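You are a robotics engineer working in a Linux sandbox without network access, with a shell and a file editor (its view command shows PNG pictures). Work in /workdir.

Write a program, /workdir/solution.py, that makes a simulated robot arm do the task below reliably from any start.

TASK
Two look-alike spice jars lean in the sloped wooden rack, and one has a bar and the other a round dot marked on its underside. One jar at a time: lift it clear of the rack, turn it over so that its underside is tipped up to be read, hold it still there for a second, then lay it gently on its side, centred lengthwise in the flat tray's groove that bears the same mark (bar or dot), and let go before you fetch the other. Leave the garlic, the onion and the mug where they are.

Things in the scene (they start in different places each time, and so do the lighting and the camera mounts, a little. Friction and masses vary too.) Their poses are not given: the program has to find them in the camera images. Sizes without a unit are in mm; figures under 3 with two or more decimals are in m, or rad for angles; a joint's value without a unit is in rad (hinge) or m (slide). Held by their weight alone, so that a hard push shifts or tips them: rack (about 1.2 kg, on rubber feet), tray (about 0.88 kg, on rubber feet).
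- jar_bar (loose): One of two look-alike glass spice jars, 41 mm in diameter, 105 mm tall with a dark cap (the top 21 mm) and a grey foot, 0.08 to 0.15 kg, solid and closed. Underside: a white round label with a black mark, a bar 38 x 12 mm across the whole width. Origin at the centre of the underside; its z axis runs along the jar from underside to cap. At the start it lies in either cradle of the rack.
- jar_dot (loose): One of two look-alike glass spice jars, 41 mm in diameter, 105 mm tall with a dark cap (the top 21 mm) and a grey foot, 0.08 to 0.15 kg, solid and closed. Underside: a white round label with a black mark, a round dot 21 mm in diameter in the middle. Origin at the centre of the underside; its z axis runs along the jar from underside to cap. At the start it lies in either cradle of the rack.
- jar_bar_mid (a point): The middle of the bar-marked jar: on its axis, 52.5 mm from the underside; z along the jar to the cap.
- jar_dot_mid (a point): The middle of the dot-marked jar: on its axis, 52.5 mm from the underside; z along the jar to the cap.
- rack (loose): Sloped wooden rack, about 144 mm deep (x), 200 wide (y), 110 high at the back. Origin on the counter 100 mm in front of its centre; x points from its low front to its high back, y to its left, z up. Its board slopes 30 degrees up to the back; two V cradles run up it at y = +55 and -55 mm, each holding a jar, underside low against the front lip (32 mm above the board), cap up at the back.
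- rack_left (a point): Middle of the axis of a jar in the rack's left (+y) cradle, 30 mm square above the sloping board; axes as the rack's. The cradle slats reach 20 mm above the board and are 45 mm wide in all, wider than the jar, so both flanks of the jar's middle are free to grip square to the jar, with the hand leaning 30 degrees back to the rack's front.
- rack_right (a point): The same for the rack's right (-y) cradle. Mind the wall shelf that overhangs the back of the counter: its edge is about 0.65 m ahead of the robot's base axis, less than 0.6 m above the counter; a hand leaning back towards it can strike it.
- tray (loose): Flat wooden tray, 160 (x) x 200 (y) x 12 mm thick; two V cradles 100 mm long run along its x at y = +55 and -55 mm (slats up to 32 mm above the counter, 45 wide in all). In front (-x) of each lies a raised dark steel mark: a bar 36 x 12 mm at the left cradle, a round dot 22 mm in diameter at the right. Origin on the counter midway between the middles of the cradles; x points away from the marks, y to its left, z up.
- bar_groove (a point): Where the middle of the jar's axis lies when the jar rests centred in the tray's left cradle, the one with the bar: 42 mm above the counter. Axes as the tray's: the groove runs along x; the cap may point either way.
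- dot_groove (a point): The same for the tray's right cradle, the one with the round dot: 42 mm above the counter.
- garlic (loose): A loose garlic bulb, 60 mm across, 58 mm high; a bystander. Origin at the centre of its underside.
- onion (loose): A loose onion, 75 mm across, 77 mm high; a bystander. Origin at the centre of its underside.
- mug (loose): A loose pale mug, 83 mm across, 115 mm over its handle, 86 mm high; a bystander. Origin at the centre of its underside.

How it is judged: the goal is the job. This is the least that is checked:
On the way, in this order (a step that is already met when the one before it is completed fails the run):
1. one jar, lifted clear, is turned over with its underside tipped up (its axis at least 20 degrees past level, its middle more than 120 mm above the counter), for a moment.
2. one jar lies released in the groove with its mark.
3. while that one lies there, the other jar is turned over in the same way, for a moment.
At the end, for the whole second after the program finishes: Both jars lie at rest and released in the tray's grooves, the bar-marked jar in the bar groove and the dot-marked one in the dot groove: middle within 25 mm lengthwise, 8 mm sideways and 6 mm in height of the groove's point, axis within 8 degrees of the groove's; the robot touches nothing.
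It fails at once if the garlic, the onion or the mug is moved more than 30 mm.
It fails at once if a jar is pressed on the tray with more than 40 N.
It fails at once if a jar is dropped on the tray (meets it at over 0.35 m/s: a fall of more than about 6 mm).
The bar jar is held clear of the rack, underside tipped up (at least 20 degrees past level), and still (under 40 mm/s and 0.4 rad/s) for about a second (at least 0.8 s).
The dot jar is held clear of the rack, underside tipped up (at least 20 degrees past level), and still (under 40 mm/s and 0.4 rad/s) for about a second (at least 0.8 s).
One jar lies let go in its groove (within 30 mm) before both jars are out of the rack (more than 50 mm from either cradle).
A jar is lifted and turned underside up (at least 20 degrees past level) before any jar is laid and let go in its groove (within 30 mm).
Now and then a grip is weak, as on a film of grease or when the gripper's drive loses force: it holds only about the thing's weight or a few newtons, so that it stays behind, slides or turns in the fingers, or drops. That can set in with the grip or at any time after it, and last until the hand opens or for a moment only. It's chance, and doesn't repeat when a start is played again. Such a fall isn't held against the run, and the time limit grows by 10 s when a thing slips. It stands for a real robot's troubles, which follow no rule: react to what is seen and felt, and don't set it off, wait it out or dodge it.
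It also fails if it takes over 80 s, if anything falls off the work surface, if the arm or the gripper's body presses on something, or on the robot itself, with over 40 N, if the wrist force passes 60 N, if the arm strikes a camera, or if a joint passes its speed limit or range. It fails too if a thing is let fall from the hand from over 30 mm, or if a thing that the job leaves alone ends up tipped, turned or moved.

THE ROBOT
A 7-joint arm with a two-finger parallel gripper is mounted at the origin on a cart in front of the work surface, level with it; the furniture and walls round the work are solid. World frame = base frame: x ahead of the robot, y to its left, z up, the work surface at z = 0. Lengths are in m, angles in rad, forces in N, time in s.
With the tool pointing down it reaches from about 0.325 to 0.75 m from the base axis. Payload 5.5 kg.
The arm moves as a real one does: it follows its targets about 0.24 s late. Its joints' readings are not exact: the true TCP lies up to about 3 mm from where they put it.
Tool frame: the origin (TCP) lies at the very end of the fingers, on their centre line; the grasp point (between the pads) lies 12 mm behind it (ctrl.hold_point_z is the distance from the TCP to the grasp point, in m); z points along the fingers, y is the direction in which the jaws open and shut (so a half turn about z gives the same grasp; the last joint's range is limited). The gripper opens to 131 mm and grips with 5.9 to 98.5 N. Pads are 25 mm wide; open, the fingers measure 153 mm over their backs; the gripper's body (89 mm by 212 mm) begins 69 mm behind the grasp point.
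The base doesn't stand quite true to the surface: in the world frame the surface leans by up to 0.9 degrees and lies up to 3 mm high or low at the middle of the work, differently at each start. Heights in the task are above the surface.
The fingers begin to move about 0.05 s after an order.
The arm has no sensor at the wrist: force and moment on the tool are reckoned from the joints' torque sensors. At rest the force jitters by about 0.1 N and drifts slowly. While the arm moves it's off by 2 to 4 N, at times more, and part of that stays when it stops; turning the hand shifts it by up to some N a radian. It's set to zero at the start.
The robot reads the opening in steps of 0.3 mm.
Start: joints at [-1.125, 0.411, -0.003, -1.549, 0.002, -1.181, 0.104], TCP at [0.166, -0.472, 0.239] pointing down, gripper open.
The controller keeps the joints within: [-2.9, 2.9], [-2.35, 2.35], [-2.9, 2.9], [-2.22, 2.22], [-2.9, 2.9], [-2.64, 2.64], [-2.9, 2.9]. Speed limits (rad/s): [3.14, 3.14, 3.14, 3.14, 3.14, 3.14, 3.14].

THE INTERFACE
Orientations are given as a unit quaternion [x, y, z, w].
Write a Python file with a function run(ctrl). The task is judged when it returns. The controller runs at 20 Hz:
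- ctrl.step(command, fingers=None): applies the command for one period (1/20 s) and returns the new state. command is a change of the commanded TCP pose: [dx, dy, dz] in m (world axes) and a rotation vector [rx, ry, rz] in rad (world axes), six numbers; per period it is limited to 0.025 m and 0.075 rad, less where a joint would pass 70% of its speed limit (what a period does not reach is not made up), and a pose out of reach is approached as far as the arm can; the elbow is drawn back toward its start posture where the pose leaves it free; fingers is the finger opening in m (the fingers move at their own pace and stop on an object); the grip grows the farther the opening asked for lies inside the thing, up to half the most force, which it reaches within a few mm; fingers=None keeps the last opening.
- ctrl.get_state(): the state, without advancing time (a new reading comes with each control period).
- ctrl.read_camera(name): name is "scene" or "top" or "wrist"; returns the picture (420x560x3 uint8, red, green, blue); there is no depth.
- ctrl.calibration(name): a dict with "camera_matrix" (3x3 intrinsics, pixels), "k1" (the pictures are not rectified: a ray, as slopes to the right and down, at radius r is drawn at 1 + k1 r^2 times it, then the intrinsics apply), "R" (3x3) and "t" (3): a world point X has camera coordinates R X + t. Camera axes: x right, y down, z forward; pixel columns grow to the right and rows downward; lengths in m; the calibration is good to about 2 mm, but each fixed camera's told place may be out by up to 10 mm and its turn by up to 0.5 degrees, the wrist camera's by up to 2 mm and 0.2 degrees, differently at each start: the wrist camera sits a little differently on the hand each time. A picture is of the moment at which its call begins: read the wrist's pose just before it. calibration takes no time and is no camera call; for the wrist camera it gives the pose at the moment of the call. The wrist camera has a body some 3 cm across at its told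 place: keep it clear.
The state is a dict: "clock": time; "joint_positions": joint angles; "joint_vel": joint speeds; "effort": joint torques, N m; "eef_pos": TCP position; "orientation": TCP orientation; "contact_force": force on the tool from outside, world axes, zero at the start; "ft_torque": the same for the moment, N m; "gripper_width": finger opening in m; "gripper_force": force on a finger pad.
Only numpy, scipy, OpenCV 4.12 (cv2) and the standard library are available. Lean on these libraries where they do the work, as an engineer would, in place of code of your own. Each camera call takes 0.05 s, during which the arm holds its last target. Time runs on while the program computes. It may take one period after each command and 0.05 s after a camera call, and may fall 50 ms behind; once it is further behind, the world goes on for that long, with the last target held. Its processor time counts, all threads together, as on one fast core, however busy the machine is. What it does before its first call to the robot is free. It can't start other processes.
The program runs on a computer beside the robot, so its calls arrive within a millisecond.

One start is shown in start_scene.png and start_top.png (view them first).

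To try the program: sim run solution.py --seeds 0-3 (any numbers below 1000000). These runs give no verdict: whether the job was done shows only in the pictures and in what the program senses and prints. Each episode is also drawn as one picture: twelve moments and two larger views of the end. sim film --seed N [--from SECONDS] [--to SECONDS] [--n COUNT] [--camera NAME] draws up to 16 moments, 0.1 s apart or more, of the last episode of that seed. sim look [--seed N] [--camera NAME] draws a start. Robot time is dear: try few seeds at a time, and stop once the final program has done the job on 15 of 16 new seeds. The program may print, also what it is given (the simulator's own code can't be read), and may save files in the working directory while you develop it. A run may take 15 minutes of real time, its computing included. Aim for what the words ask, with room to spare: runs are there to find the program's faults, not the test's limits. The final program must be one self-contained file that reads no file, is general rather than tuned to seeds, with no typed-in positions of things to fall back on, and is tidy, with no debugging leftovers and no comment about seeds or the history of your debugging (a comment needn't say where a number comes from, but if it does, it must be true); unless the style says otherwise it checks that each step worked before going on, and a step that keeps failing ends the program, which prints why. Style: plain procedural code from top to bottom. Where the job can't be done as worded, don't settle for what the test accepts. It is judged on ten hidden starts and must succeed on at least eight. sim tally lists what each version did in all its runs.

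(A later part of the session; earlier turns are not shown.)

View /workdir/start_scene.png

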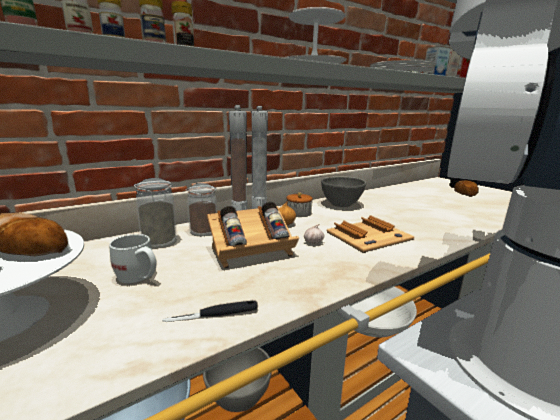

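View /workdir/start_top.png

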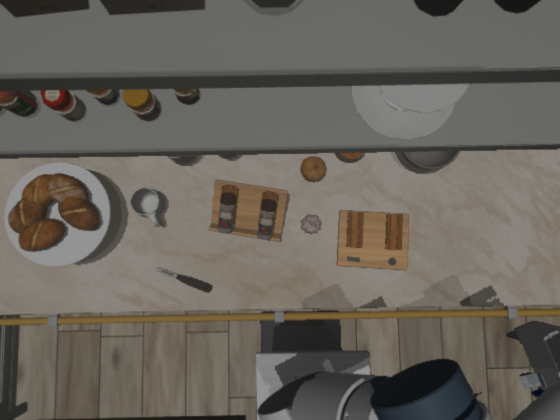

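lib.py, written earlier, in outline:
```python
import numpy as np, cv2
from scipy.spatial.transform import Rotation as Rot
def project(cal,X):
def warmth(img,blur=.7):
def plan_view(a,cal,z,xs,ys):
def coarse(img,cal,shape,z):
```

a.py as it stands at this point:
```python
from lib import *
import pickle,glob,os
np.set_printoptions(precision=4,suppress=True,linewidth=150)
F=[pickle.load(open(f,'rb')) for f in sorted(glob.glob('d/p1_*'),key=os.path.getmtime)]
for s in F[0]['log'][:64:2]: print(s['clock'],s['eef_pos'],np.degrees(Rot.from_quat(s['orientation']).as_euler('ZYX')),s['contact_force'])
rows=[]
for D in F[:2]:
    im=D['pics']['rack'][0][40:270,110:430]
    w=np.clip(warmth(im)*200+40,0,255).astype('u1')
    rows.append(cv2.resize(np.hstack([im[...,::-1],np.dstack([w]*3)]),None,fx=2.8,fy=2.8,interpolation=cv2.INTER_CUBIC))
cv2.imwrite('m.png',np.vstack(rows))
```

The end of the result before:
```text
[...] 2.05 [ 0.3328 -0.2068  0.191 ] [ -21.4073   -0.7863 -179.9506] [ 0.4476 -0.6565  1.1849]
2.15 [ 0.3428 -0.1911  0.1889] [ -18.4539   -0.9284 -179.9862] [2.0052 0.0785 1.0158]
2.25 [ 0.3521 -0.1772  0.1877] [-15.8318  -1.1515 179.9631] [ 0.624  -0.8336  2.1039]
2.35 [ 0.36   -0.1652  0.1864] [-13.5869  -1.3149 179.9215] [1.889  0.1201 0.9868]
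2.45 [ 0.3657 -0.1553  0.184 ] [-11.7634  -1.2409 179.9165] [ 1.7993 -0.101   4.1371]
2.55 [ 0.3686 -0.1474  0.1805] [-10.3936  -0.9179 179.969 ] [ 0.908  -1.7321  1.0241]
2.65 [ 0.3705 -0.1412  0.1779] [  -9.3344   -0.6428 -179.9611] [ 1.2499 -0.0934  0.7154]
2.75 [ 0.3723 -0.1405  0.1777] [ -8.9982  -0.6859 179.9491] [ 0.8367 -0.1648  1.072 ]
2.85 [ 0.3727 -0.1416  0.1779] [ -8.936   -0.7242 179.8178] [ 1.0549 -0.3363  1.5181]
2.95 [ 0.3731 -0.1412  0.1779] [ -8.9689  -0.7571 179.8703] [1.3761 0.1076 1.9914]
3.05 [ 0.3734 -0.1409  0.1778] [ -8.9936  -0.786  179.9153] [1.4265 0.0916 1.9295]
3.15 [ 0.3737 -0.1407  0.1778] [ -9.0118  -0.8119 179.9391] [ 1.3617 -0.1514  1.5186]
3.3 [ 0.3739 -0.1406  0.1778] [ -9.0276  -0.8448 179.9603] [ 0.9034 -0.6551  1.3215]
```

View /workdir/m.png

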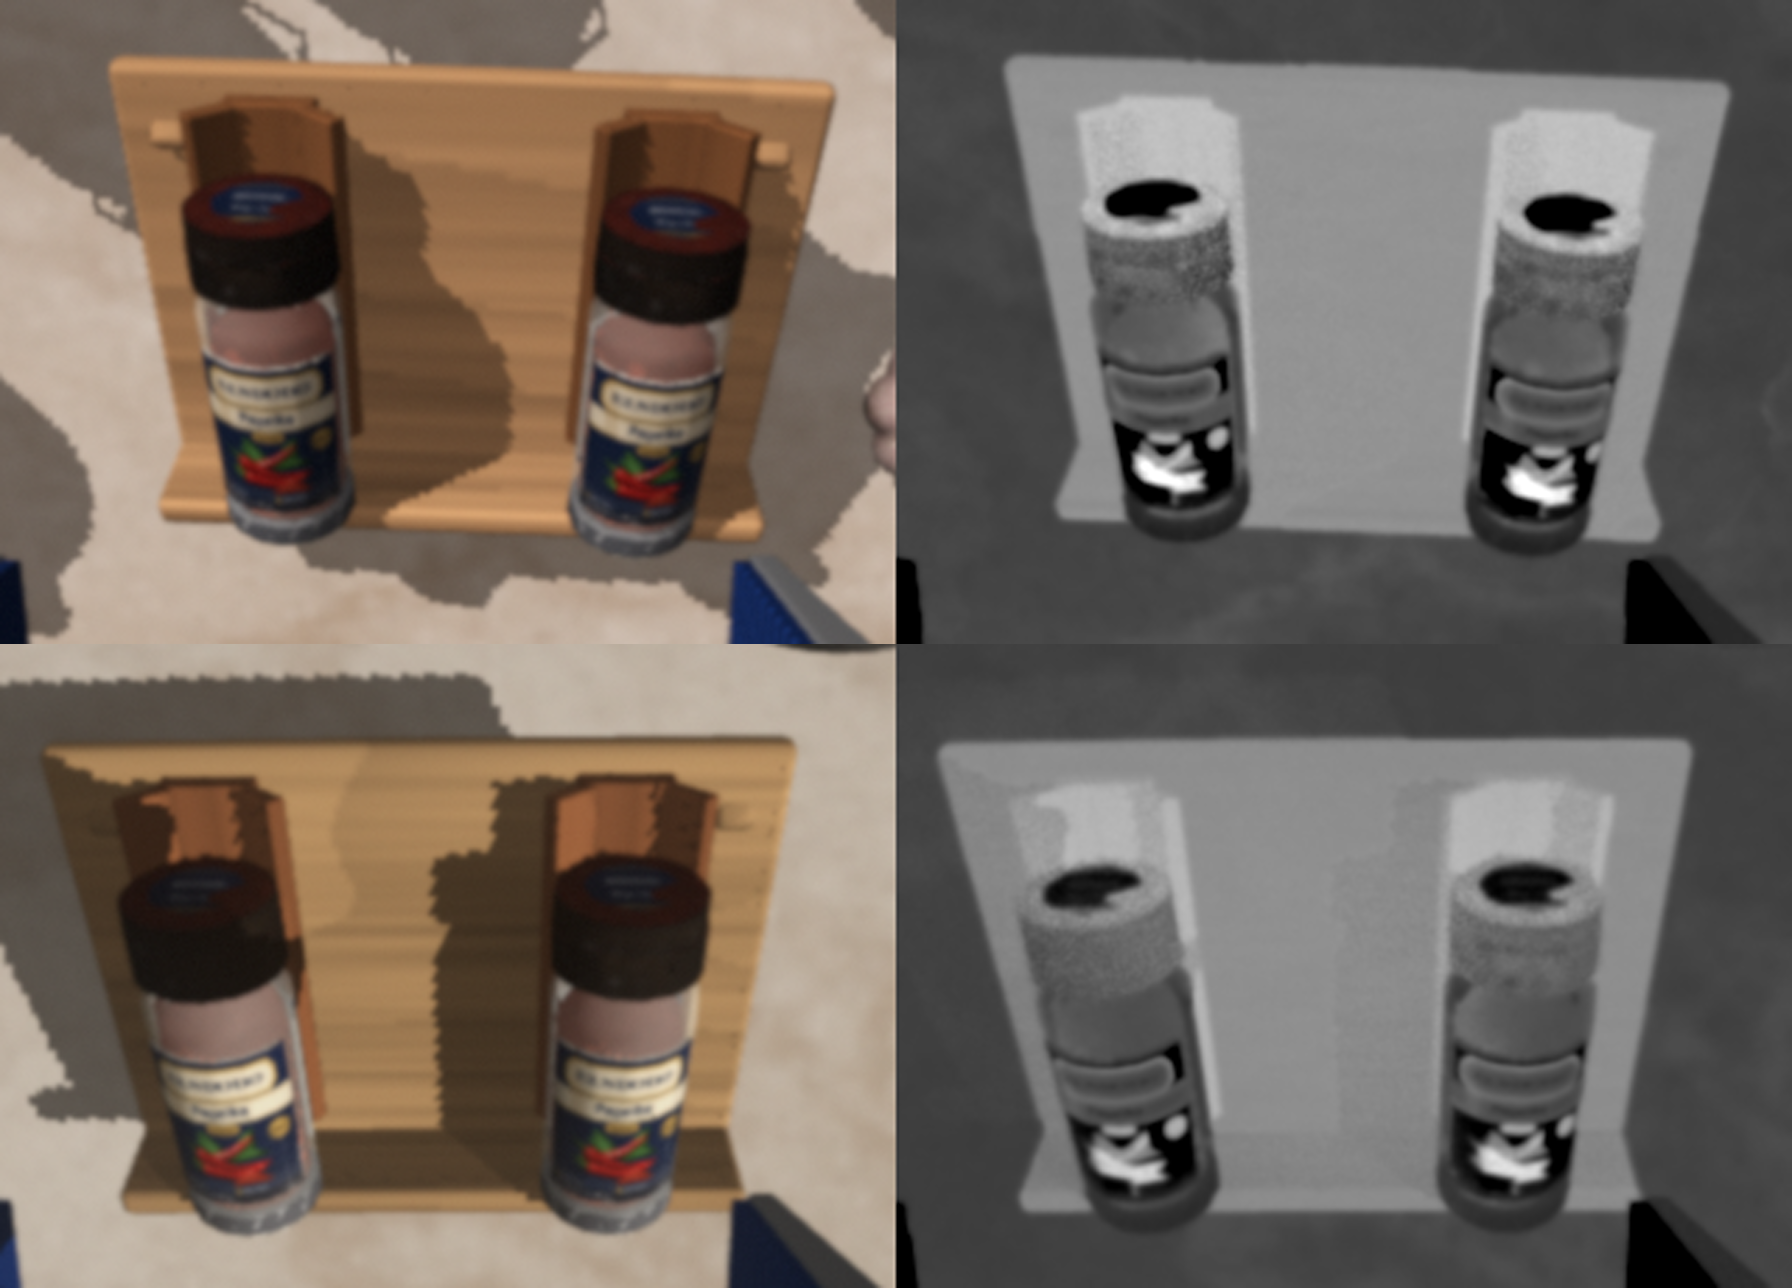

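```bash
cd /workdir; cat >> lib.py <<'E'
from scipy.optimize import least_squares
from scipy.ndimage import map_coordinates
def line(a,b,n):
    s=np.linspace(.06,.94,n)[:,None]; a=np.array(a,float);b=np.array(b,float)
    return a+s*(b-a), np.tile((b-a)/np.linalg.norm(b-a),(n,1))
def fit_edges(cal,maps,model,x0,sigma,radii,valid=None,thr=None):
    """model(x)->points, tangents, map index. map falls from left to right of the tangent"""
    x0=np.array(x0,float);x=x0.copy();sigma=np.array(sigma,float)
    for r in radii:
        P,T,ch=model(x); uv=project(cal,P); t=project(cal,P+1e-4*T)-uv
        n=np.c_[-t[:,1],t[:,0]]; n/=np.linalg.norm(n,axis=1,keepdims=True)+1e-12
        s=np.arange(-r-1,r+1.01,.5); q=uv[:,None]+s[None,:,None]*n[:,None]
        prof=map_coordinates(maps,[ch[:,None]+0*s,q[...,1],q[...,0]],order=1,mode='nearest')
        g=prof[:,:-4]-prof[:,4:]; s=s[2:-2]
        k=np.clip(np.argmax(g*(1-.5*(s/r)**2),1),1,len(s)-2); i=np.arange(len(k))
        a,b,c=g[i,k-1],g[i,k],g[i,k+1]
        off=s[k]+.5*np.clip(.5*(a-c)/np.minimum(a-2*b+c,-1e-6),-1,1)
        seen=(uv[:,0]>2)&(uv[:,0]<557)&(uv[:,1]>2)&(uv[:,1]<290)
        ok=seen&(b>1); hit=uv+off[:,None]*n
        def res(y):
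            e=((project(cal,model(x0+y*sigma)[0])-hit)*n).sum(1)[ok]
            return np.r_[e,y]
        sol=least_squares(res,(x-x0)/sigma,loss='soft_l1' if r>4 else 'cauchy',f_scale=max(.7,r/8),max_nfev=8,diff_step=None)
        x=x0+sol.x*sigma
    e=sol.fun[:-len(x)]
    return x,(abs(e)<1.2).sum()/max(seen.sum(),1),np.sqrt(np.mean(e[abs(e)<1.2]**2)),hit[ok]
def rigid(x,segs,pre=Rot.identity()):
    P,T=[np.vstack(a) for a in zip(*segs)]
    R=Rot.from_euler('ZYX',[x[3],x[4],x[5]])*pre
    return R.apply(P)+x[:3],R.apply(T),np.zeros(len(P),int)
def poly(pts,n): return [line(pts[i],pts[(i+1)%len(pts)],n) for i in range(len(pts))]
def show(im,cal,P,hit=None,k=3,box=(0,300,80,480)):
    o=cv2.resize(im[...,::-1],None,fx=k,fy=k,interpolation=cv2.INTER_CUBIC)
    for p in project(cal,P): cv2.circle(o,tuple(((p+.5)*k-.5).round().astype(int)),1,(0,255,0),-1)
    if hit is not None:
        for p in hit: cv2.circle(o,tuple(((p+.5)*k-.5).round().astype(int)),1,(0,0,255),-1)
    return o[box[0]*k:box[1]*k,box[2]*k:box[3]*k]
SL=Rot.from_euler('y',-30,degrees=True)
def jar_edges(mid,a,eye,rc=.0205,rb=.0205,h=.0315,top=.0525):
    d=eye-mid; along=d@a; e1=d-along*a; dist=np.linalg.norm(e1); e1/=dist; e2=np.cross(a,e1); ph=np.arccos(rb/dist)
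    def arc(hh,r,lo,hi,n):
        t=np.linspace(lo,hi,n)[:,None]
        return mid+hh*a+r*(np.cos(t)*e1+np.sin(t)*e2),np.sign(hi-lo)*(-np.sin(t)*e1+np.cos(t)*e2)
    def side(s,r,h0,h1,n):
        o=mid+r*(np.cos(ph)*e1+s*np.sin(ph)*e2); return line(o+h0*a,o+h1*a,n)
    m=ph-.25
    S=[arc(top,rc,-m,m,16) if along<top else arc(top,rc,-ph-.25,ph+.25-2*np.pi,16), arc(h,rc,m,-m,16), side(1,rc,top,h,8),side(-1,rc,h,top,8),
       side(1,rb,.022,-.05,16),side(-1,rb,-.05,.022,16), arc(-.0525,rb,m,-m,12) if along>-.0525 else arc(-.0525,rb,ph+.25,2*np.pi-ph-.25,12)]
    P,T=[np.vstack(q) for q in zip(*S)]
    return P,T,np.r_[[1]*48,[2]*44]
E
cat > a.py <<'E'
from lib import *
import pickle,glob,os,time
np.set_printoptions(precision=1,suppress=True,linewidth=150)
F=[pickle.load(open(f,'rb')) for f in sorted(glob.glob('d/p1_*'),key=os.path.getmtime)]
out=[];out2=[]
U=np.array([1e3]*3+[57.3]*3+[1e3]*3)
for D in F:
    im,cal,s=D['pics']['tray']; T=D['T']; w=warmth(im)[None]*20
    def m(x): return rigid(x,poly([(.055,.1,.012),(.055,-.1,.012),(-.105,-.1,.012),(-.105,.1,.012)][::-1],25))
    t=time.time();x,f,rms,hit=fit_edges(cal,w,m,[T[1],T[2],0,T[3],0,0],[.02,.02,.01,.1,.005,.005],[25,8,3,2]); print('tray',x*U[:6],f,rms,time.time()-t)
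    R=Rot.from_euler('z',x[3])
    for z in(.014,.032):
        g=np.arange(.12,-.12,-.0005);X,Y=np.meshgrid(g,g,indexing='ij'); uv=project(cal,R.apply(np.c_[X.ravel(),Y.ravel(),0*X.ravel()+z])+x[:3]).astype('f4').reshape(*X.shape,2)
        o=cv2.remap(im[...,::-1].copy(),uv[...,0],uv[...,1],cv2.INTER_CUBIC)
        for v in(.055,-.055): cv2.rectangle(o,(round((.12-v-.0225)*2000),140),(round((.12-v+.0225)*2000),340),(0,255,0))
        out.append(o)
    for tag in['rack','jar']:
        im,cal,s=D['pics'][tag]; K=D['K']; w=warmth(im)[None]*20
        def m(x):
            ub,ul=x[6:8]; ui=-.0525
            S=[line((ub,-.1,-.01),(ub,.1,-.01),30),line((ub,.1,0),(ui,.1,0),25),line((ui,.1,0),(ui,.1,.032),6),line((ul,.1,.032),(ul,.08,.032),4),line((ul,.03,.032),(ul,-.03,.032),12),line((ul,-.08,.032),(ul,-.1,.032),4),line((ui,-.1,.032),(ui,-.1,0),6),line((ui,-.1,0),(ub,-.1,0),25)]
            return rigid(x,[(p-[0,0,.03],t) for p,t in S],SL)
        x,f,rms,hit=fit_edges(cal,w,m,[K[1]-.02,K[2],.085,K[3],0,0,.09,-.06],[.02,.02,.02,.1,.003,.003,.02,.02],[25,12,5,3,2]); print(tag,x*U[:8],f,rms)
        P=[m(x)[0]]
        R=Rot.from_euler('ZYX',x[3:6])*SL; eye=-cal['R'].T@cal['t']; g=cv2.GaussianBlur(im.astype('f4').mean(2),(0,0),.6)
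        maps=np.stack([w[0],-g/6,-w[0]])
        for y in(.055,-.055):
            def mj(v): return jar_edges(x[:3]+R.apply(v[:3]),R.apply([1,0,0]),eye,*v[3:])
            v,f,rms,h=fit_edges(cal,maps,mj,[0,y,0,.0205,.0205,.0315,.0525],[.003,.003,.00001,.003,.003,.003,.003],[6,3,2]); print('   jar',v*1e3,f,rms); P.append(mj(v)[0])
        out2.append(show(im,cal,np.vstack(P),k=2))
cv2.imwrite('m.png',np.vstack([np.hstack(out[0::2]),np.hstack(out[1::2])]))
cv2.imwrite('m2.png',np.vstack([np.hstack(out2[0:2]),np.hstack(out2[2:4]),np.hstack(out2[4:])]))
E
python3 a.py
```

View /workdir/m.png

View /workdir/m2.png

```text
tray [ 443.1 -165.7   -8.8   -8.7   -0.    -0.1] 1.0 0.2503331640263244 0.07091331481933594
rack [516.6 171.9  72.4 -11.1  -0.1  -0.8  78.9 -60.3] 1.0 0.30740346243363065
   jar [-0.4 51.8 -0.  15.1 20.3 20.3 51. ] 0.2608695652173913 0.46895612581603074
   jar [ -2.4 -52.8   0.   18.7  20.2  30.7  51.7] 0.22826086956521738 0.42025256549673806
jar [516.6 171.6  72.5 -11.1  -0.   -0.6  79.3 -60.2] 0.9642857142857143 0.3556085887290581
   jar [-1.6 55.9  0.  20.  15.8 28.1 51.5] 0.25 0.5530954225501744
   jar [ -1.2 -51.8   0.   20.8  20.3  31.4  51.6] 0.2391304347826087 0.37493740944854564
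tray [451.9 183.4  -6.2  10.9  -0.1  -0.1] 1.0 0.3117320775745282 0.05779576301574707
rack [ 531.3 -209.9   80.4    0.3   -0.    -0.3   80.   -58.3] 0.9910714285714286 0.23423248233049873
   jar [-2.7 51.7  0.  19.  20.5 31.7 52.6] 0.1956521739130435 0.4025634129958824
   jar [ -3.6 -57.1   0.   21.1  16.3  30.9  52.1] 0.18478260869565216 0.46601396782856197
jar [ 531.4 -210.3   80.8    0.4   -0.    -0.    80.   -60. ] 0.9777777777777777 0.32114951001472763
   jar [-1.3 53.3  0.  21.  20.6 31.6 51. ] 0.24050632911392406 0.3201988097389795
   jar [ -0.  -54.9  -0.   21.9  16.8  32.8  49.2] 0.2911392405063291 0.4570305699525397
tray [ 486.7 -180.9   -2.4   -4.     0.1    0. ] 1.0 0.18895991065831974 0.057442665100097656
rack [540.2 173.2  79.7  -3.1   0.1   0.   79.2 -60.8] 0.9732142857142857 0.23528862940872985
   jar [-0.3 51.7 -0.  19.7 19.9 32.2 50.1] 0.20652173913043478 0.3303425187110094
   jar [ -0.8 -51.3  -0.   20.8  19.   30.8  50. ] 0.2391304347826087 0.39842757015208724
jar [539.6 173.1  80.1  -3.1   0.7   0.   79.9 -60. ] 0.9777777777777777 0.16644322137455064
   jar [-0.7 52.6  0.  19.  19.7 31.8 51.2] 0.2875 0.5546764787988213
   jar [ -0.  -51.1  -0.   19.7  20.2  32.6  51.3] 0.24358974358974358 0.42298517612954584
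```

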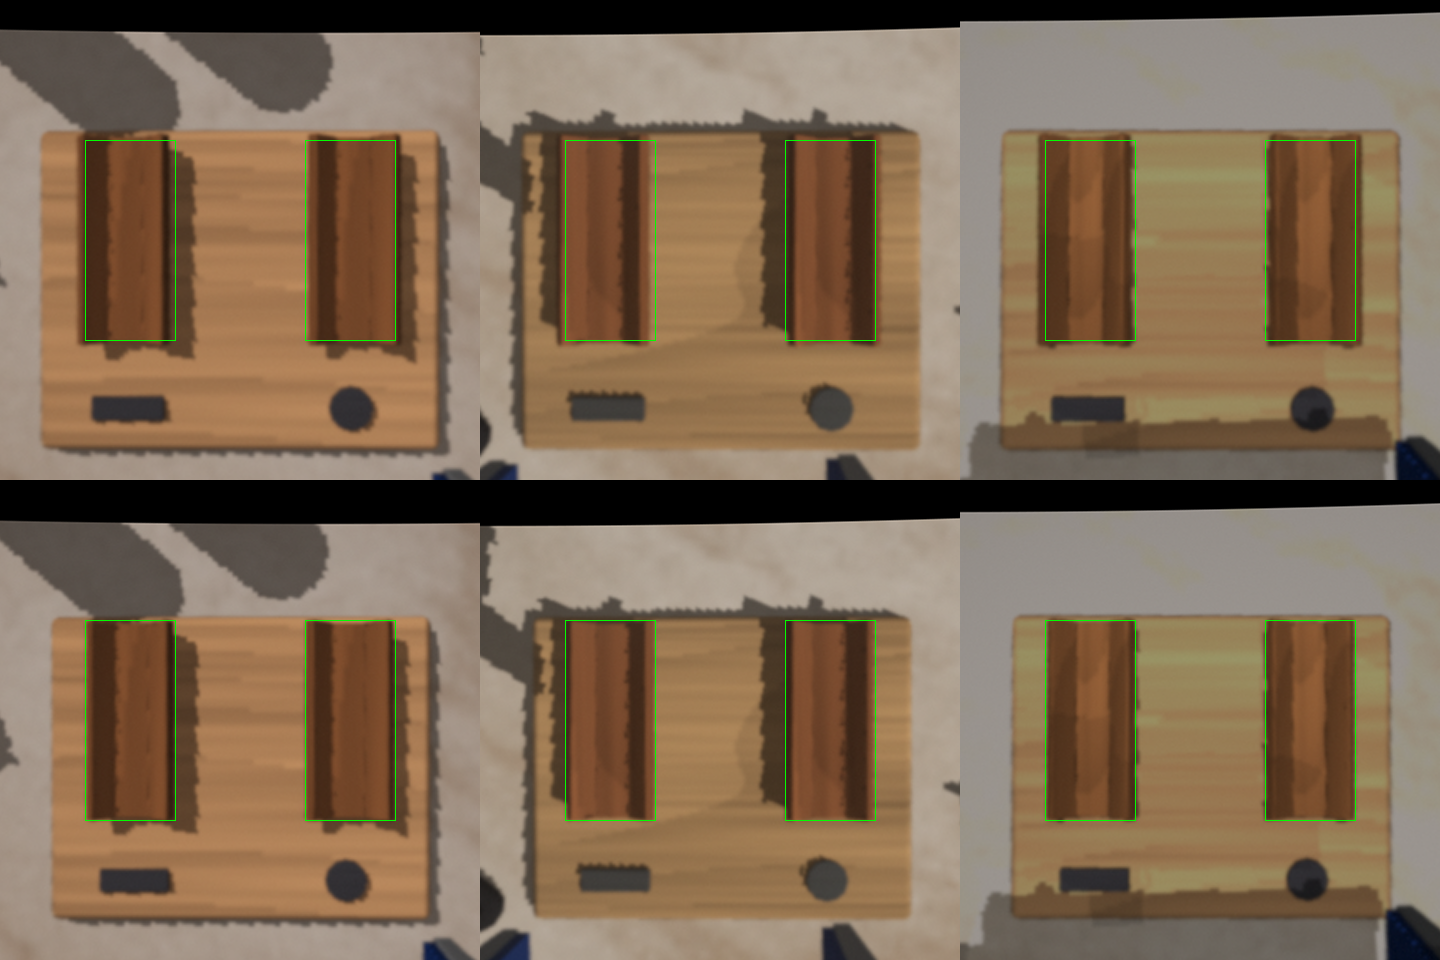

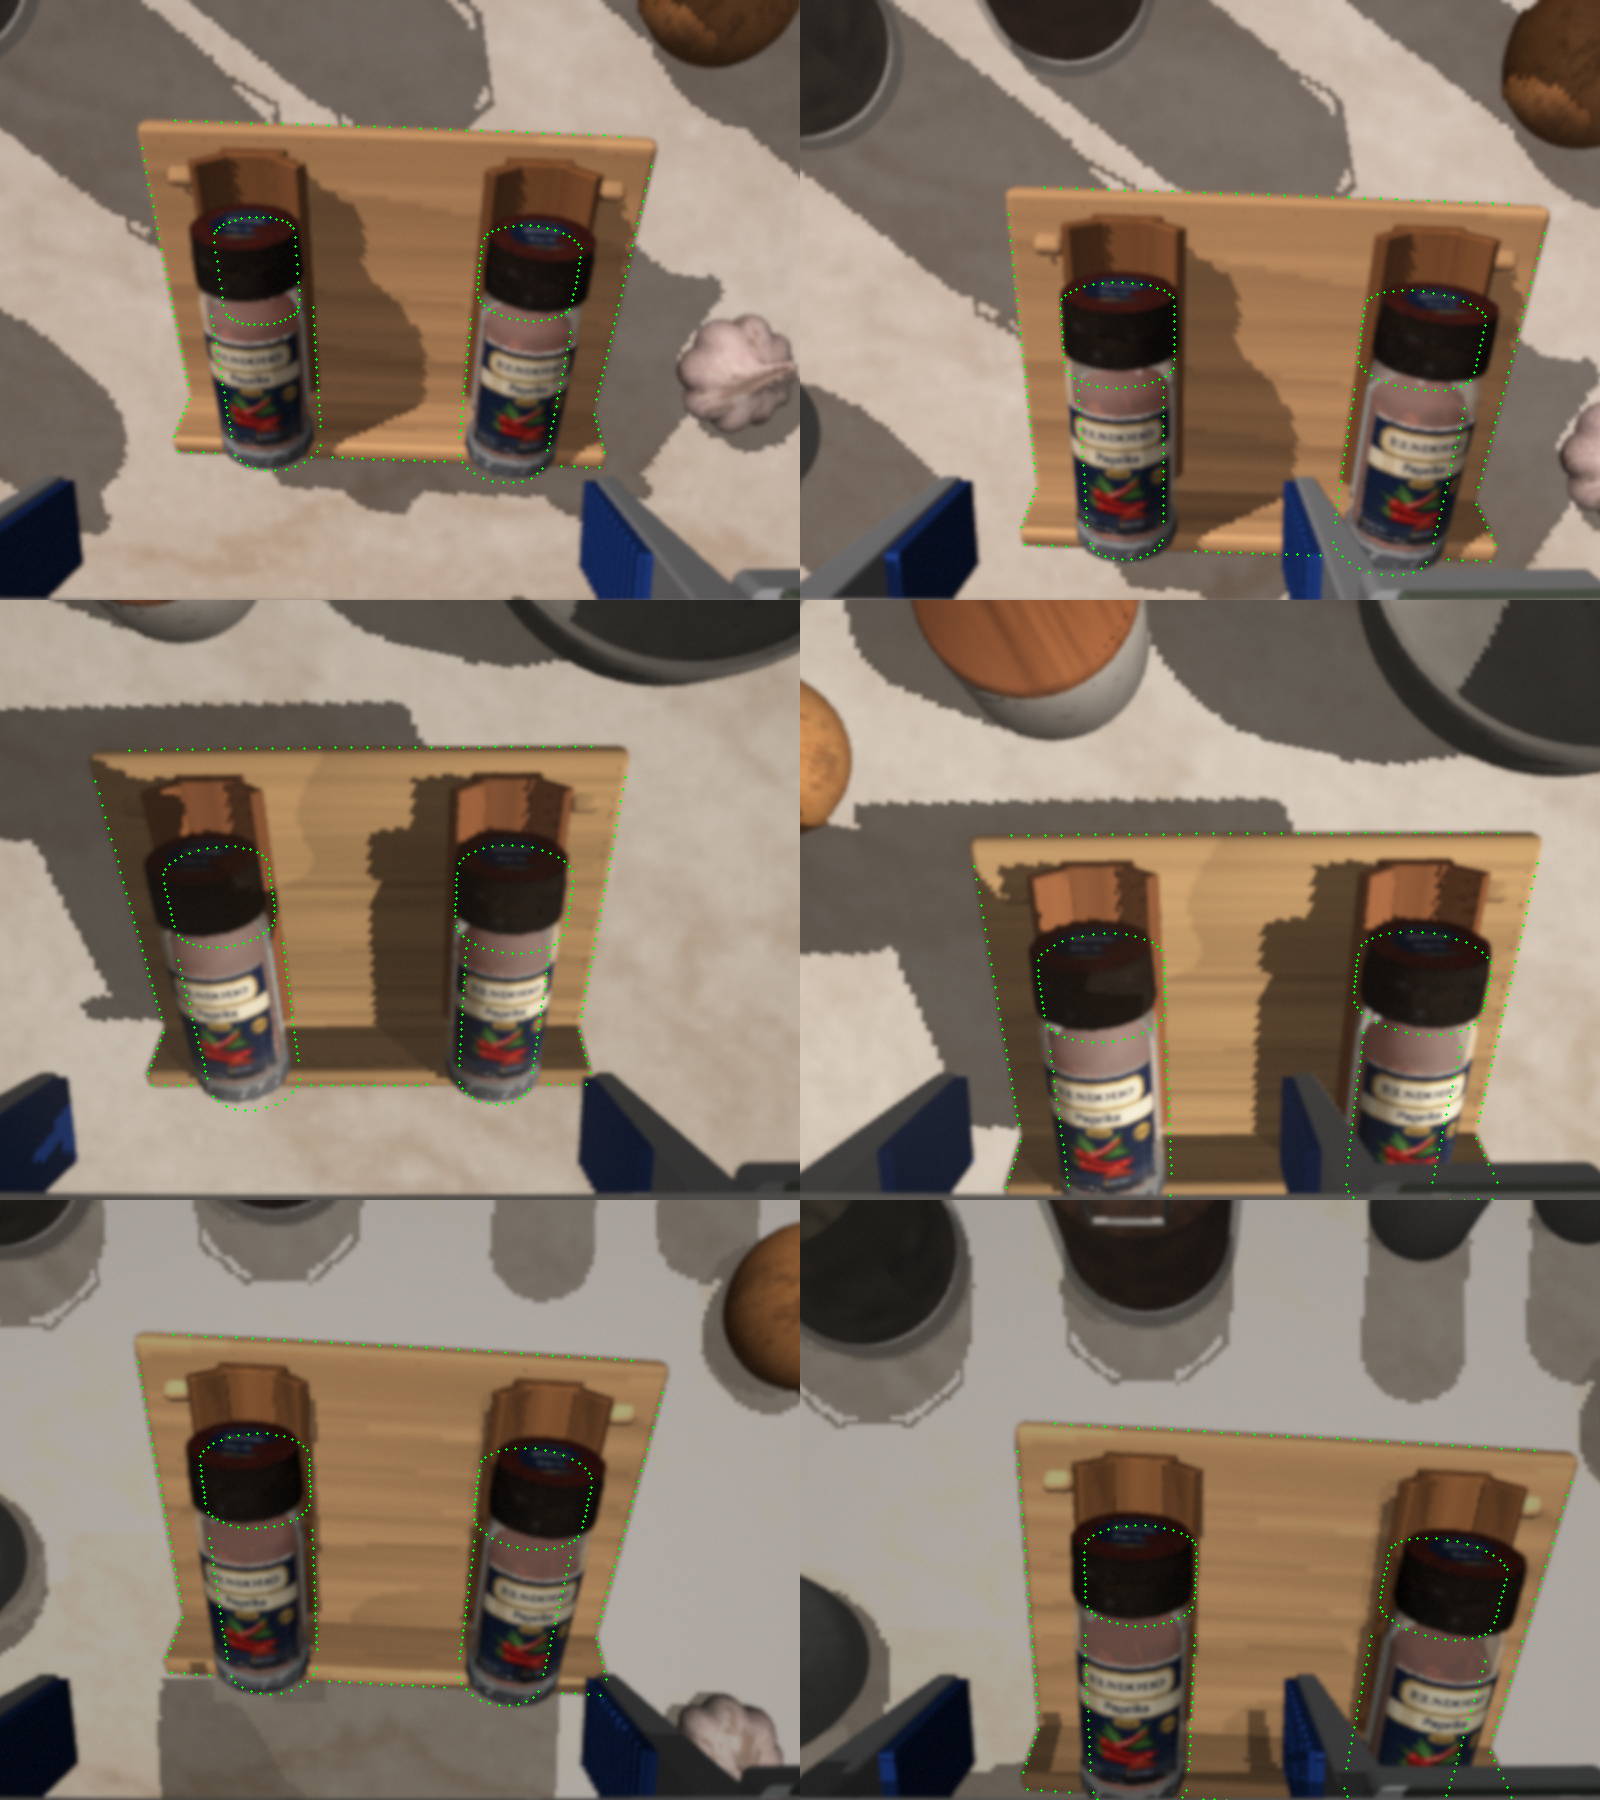

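```bash
cd /workdir; sed -i "s/    return P,T,np.r_\[\[1\]\*48/    return P,-T,np.r_[[1]*48/" lib.py; sed -i 's/\[.003,.003,.00001,.003,.003,.003,.003\]/[.003,.003,.005,.003,.003,.003,.003]/' a.py; python3 a.py | grep -v tray
```

View /workdir/m2.png

```text
rack [516.6 171.9  72.4 -11.1  -0.1  -0.8  78.9 -60.3] 1.0 0.30740346243363065
   jar [ 0.7 55.8 -1.4 20.4 20.7 31.6 52.3] 0.9456521739130435 0.3819869790705837
   jar [  0.8 -56.3  -0.9  20.2  20.5  31.9  52.6] 0.9456521739130435 0.4061220333276127
jar [516.6 171.6  72.5 -11.1  -0.   -0.6  79.3 -60.2] 0.9642857142857143 0.3556085887290581
   jar [ 0.9 55.2 -0.7 20.6 20.2 32.4 52.7] 0.9456521739130435 0.5067188623746435
   jar [  1.  -57.   -2.5  20.7  20.9  31.3  51.9] 0.8586956521739131 0.3912300907421506
rack [ 531.3 -209.9   80.4    0.3   -0.    -0.3   80.   -58.3] 0.9910714285714286 0.23423248233049873
   jar [ 1.8 56.7 -1.7 20.6 21.  31.9 52.4] 0.9782608695652174 0.384680078285688
   jar [  1.4 -55.9  -2.3  20.5  20.8  31.9  52.7] 0.9891304347826086 0.337027642356053
jar [ 531.4 -210.3   80.8    0.4   -0.    -0.    80.   -60. ] 0.9777777777777777 0.32114951001472763
   jar [ 1.7 56.3 -1.1 20.6 20.7 32.3 52.8] 0.9875 0.47021055159470937
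   jar [  1.7 -55.9  -0.8  20.4  21.   32.3  52.9] 0.8987341772151899 0.3424787410322755
rack [540.2 173.2  79.7  -3.1   0.1   0.   79.2 -60.8] 0.9732142857142857 0.23528862940872985
   jar [ 1.2 55.7 -0.3 20.5 20.6 33.1 53. ] 1.0 0.3962080677271244
   jar [  1.3 -56.1  -0.4  20.3  20.5  33.   53. ] 0.9891304347826086 0.33270156902743797
jar [539.6 173.1  80.1  -3.1   0.7   0.   79.9 -60. ] 0.9777777777777777 0.16644322137455064
   jar [ 1.4 55.2 -1.6 21.1 20.  32.8 52.5] 0.875 0.4362483067825295
   jar [  2.  -56.4  -0.4  20.4  20.9  32.5  52.7] 0.9230769230769231 0.35790857702490136
```

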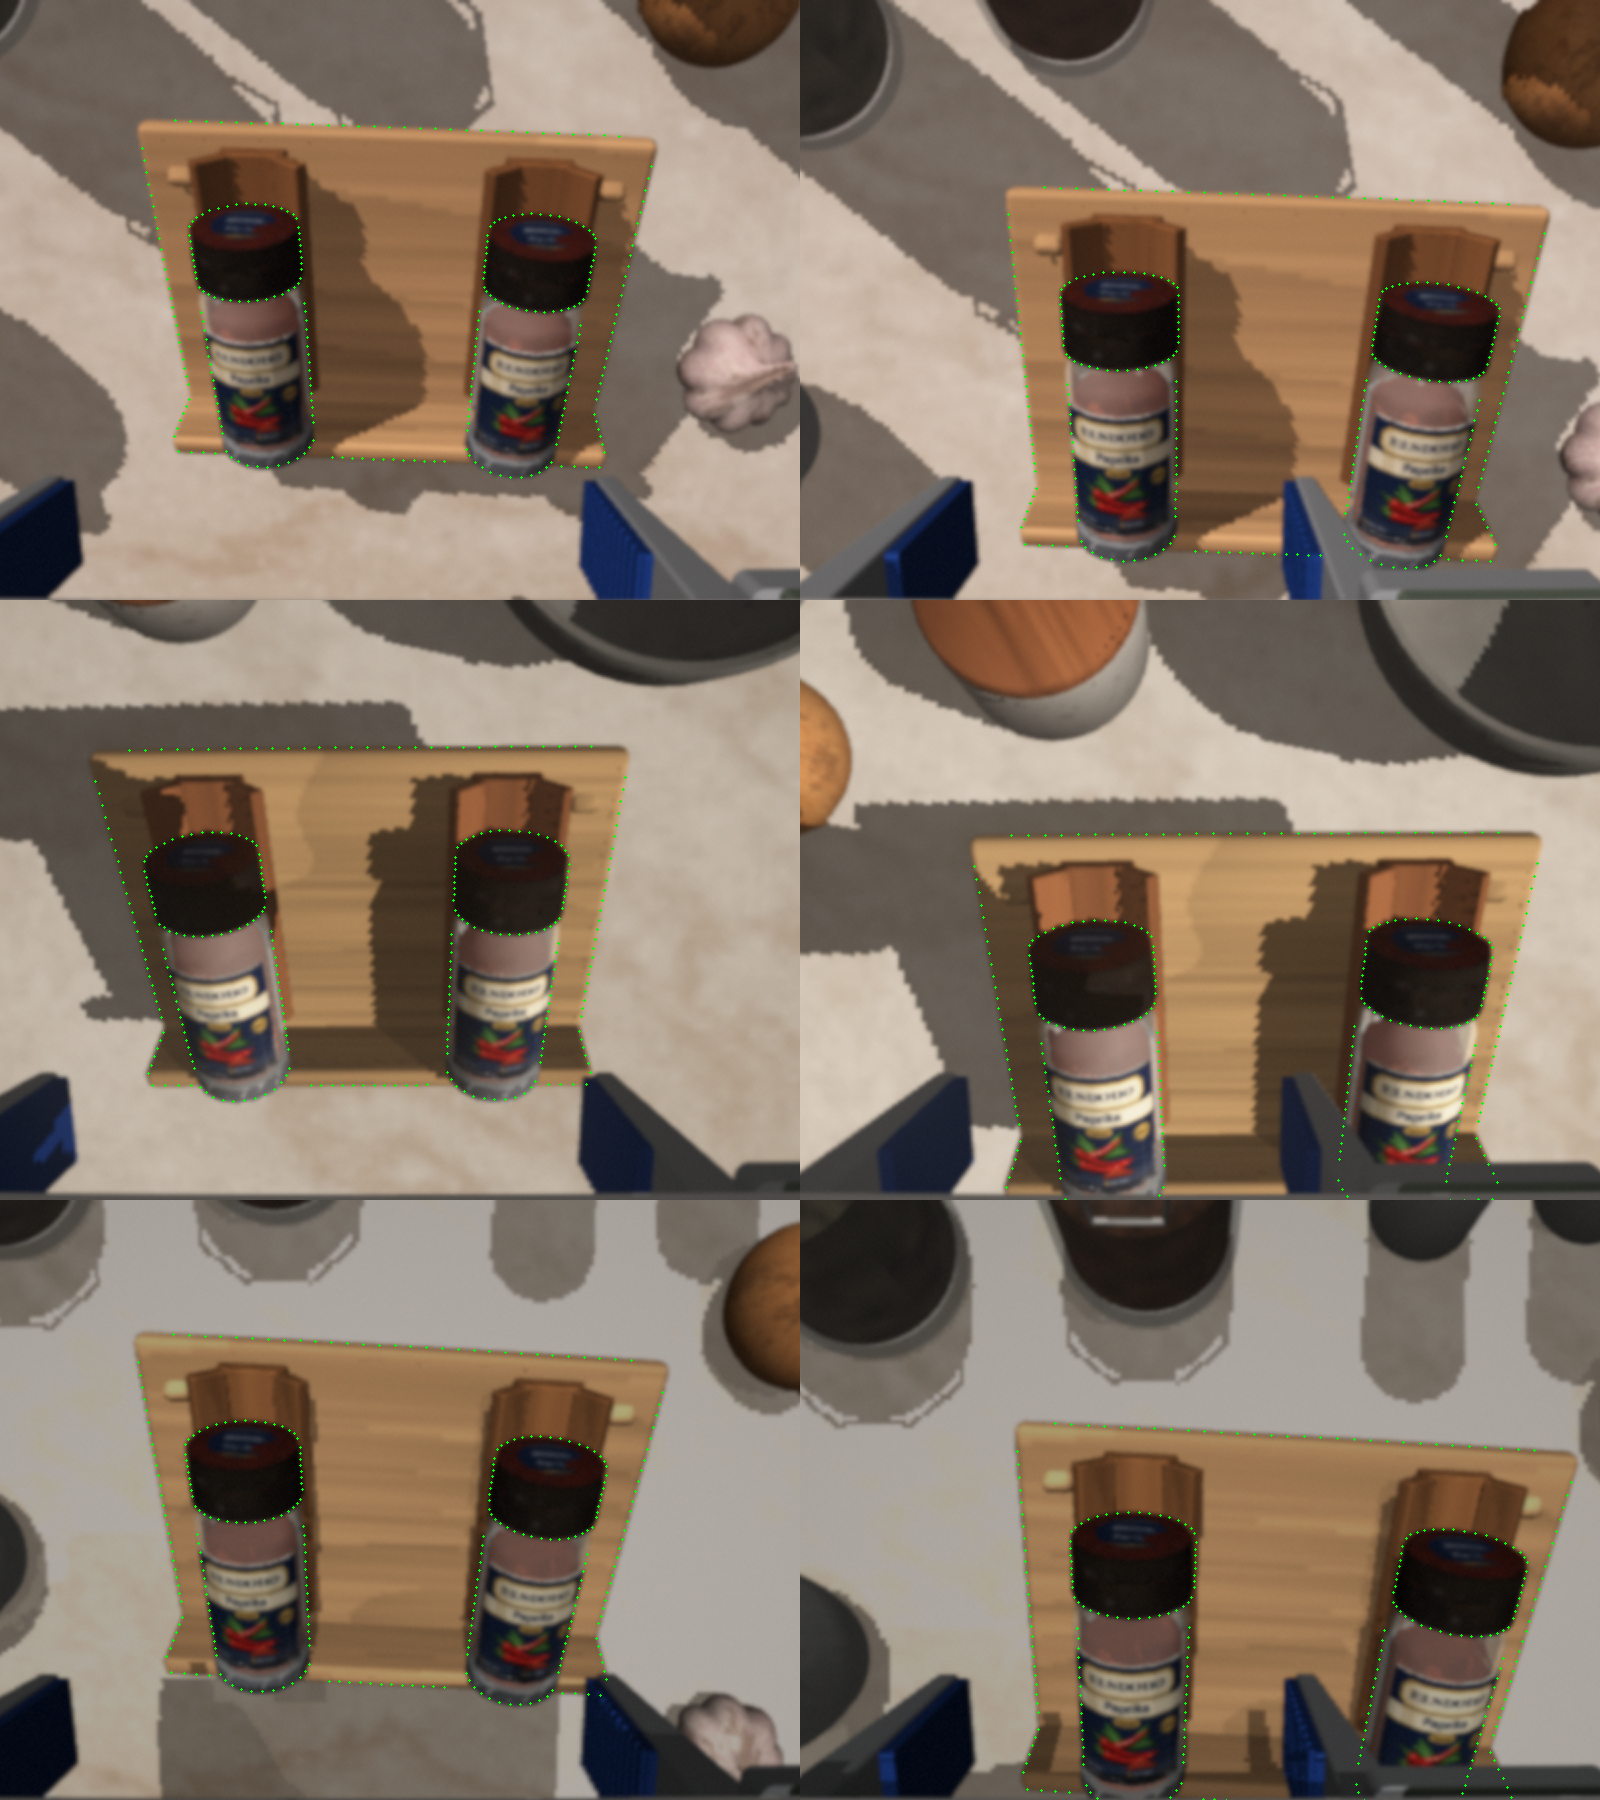

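```bash
cd /workdir; cat > a.py <<'E'
from lib import *
import pickle,glob,os,time
np.set_printoptions(precision=1,suppress=True,linewidth=150)
F=[pickle.load(open(f,'rb')) for f in sorted(glob.glob('d/p1_*'),key=os.path.getmtime)]
U=np.array([1e3]*3+[57.3]*3+[1e3]*3)
for D in F:
    im,cal,s=D['pics']['tray']; T=D['T']; w=warmth(im)[None]*20
    def m(x): return rigid(x,poly([(.055,.1,.012),(.055,-.1,.012),(-.105,-.1,.012),(-.105,.1,.012)][::-1],25))
    x,f,rms,hit=fit_edges(cal,w,m,[T[1],T[2],0,T[3],0,0],[.02,.02,.01,.1,.005,.005],[25,8,3,2]); print('tray',x*U[:6])
    t=np.linspace(0,2*np.pi,24,endpoint=False)[:,None]
    def m2(v):
        c=v[6]; h=.014
        S=poly([(c-.006,.073,h),(c-.006,.037,h),(c+.006,.037,h),(c+.006,.073,h)],10)+[(np.c_[c+.011*np.cos(t),-.055+.011*np.sin(t),h+0*t],np.c_[-np.sin(t),np.cos(t),0*t])]
        return rigid(v,S)
    v,f,rms,hit=fit_edges(cal,-w,m2,np.r_[x,-.085],[.00001,.02,.02,.1,.00005,.00005,.01],[4,3,2]); print(' marks',v*U[:7],f)
    for tag in['rack','jar']:
        im,cal,s=D['pics'][tag]; K=D['K']; w=warmth(im)[None]*20
        def m(x):
            ub,ul=.08,-.06; ui=-.0525
            S=[line((ub,-.1,-.01),(ub,.1,-.01),30),line((ub,.1,0),(ui,.1,0),25),line((ui,.1,0),(ui,.1,.032),6),line((ul,.1,.032),(ul,.08,.032),4),line((ul,.03,.032),(ul,-.03,.032),12),line((ul,-.08,.032),(ul,-.1,.032),4),line((ui,-.1,.032),(ui,-.1,0),6),line((ui,-.1,0),(ub,-.1,0),25)]
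            return rigid(x,[(p-[0,0,.03],t) for p,t in S],SL)
        x,f,rms,hit=fit_edges(cal,w,m,[K[1]-.02,K[2],.085,K[3],0,0],[.02,.02,.02,.1,.003,.003],[25,12,5,3,2]); print(tag,x*U[:6],f,rms)
        R=Rot.from_euler('ZYX',x[3:6])*SL; eye=-cal['R'].T@cal['t']; g=cv2.GaussianBlur(im.astype('f4').mean(2),(0,0),.6)
        maps=np.stack([w[0],-g/6,-w[0]])
        def mj(v):
            A=[jar_edges(x[:3]+R.apply(v[:3]+[0,y,0]),R.apply([1,0,0]),eye,*v[3:]) for y in(.055,-.055)]
            return [np.concatenate(q) for q in zip(*A)]
        v,f,rms,h=fit_edges(cal,maps,mj,[0,0,0,.0205,.0205,.0315,.0525],[.005,.005,.01,.003,.003,.003,.003],[6,3,2]); print('   jars',v*1e3,f,rms,(x[:3]+R.apply(v[:3]))*1e3)
E
python3 a.py
```

```text
tray [ 443.1 -165.7   -8.8   -8.7   -0.    -0.1]
 marks [ 443.1 -165.6   -7.5   -9.    -0.    -0.1  -84.2] 0.859375
rack [515.6 172.3  71.7 -11.2  -0.8  -1. ] 0.9910714285714286 0.3263023437288854
   jars [ 5.5 -0.7  3.5 20.  20.2 31.3 51.2] 0.9565217391304348 0.40544105864164953 [518.4 171.1  77.5]
jar [516.2 171.9  72.1 -11.1  -0.2  -0.7] 0.9642857142857143 0.4135761046198897
   jars [ 4.7 -0.4  3.3 20.2 20.2 30.9 51. ] 0.8858695652173914 0.45133293242854655 [518.5 171.1  77.2]
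tray [451.9 183.4  -6.2  10.9  -0.1  -0.1]
 marks [451.9 183.6  -3.   10.7  -0.1  -0.1 -83.5] 0.953125
rack [ 531.3 -210.1   79.6    0.3   -1.3   -0.1] 0.9910714285714286 0.2886093753071297
   jars [ 6.1  0.2  3.7 20.  20.4 31.8 51.4] 0.9836956521739131 0.38153094140612404 [ 534.7 -209.9   85.9]
jar [ 531.4 -210.3   80.8    0.4   -0.    -0. ] 0.9777777777777777 0.322809185167994
   jars [ 4.3  0.5  3.6 20.  20.4 32.2 52.5] 0.9050632911392406 0.42980261532715325 [ 533.3 -209.7   86. ]
tray [ 486.7 -180.9   -2.4   -4.     0.1    0. ]
 marks [ 486.7 -180.6   -0.3   -4.2    0.1    0.   -84.1] 0.84375
rack [539.5 173.3  79.3  -3.1   0.1   0. ] 0.9732142857142857 0.2543789179735406
   jars [ 5.7 -0.2  3.6 20.  20.2 31.7 51.4] 0.9945652173913043 0.3882265445782224 [542.7 172.9  85.3]
jar [539.5 173.1  80.1  -3.1   0.7   0. ] 0.9777777777777777 0.18234882216244744
   jars [ 4.2 -0.1  3.3 20.2 20.1 32.5 52.3] 0.8860759493670886 0.46673084468802245 [541.5 172.9  85. ]
```

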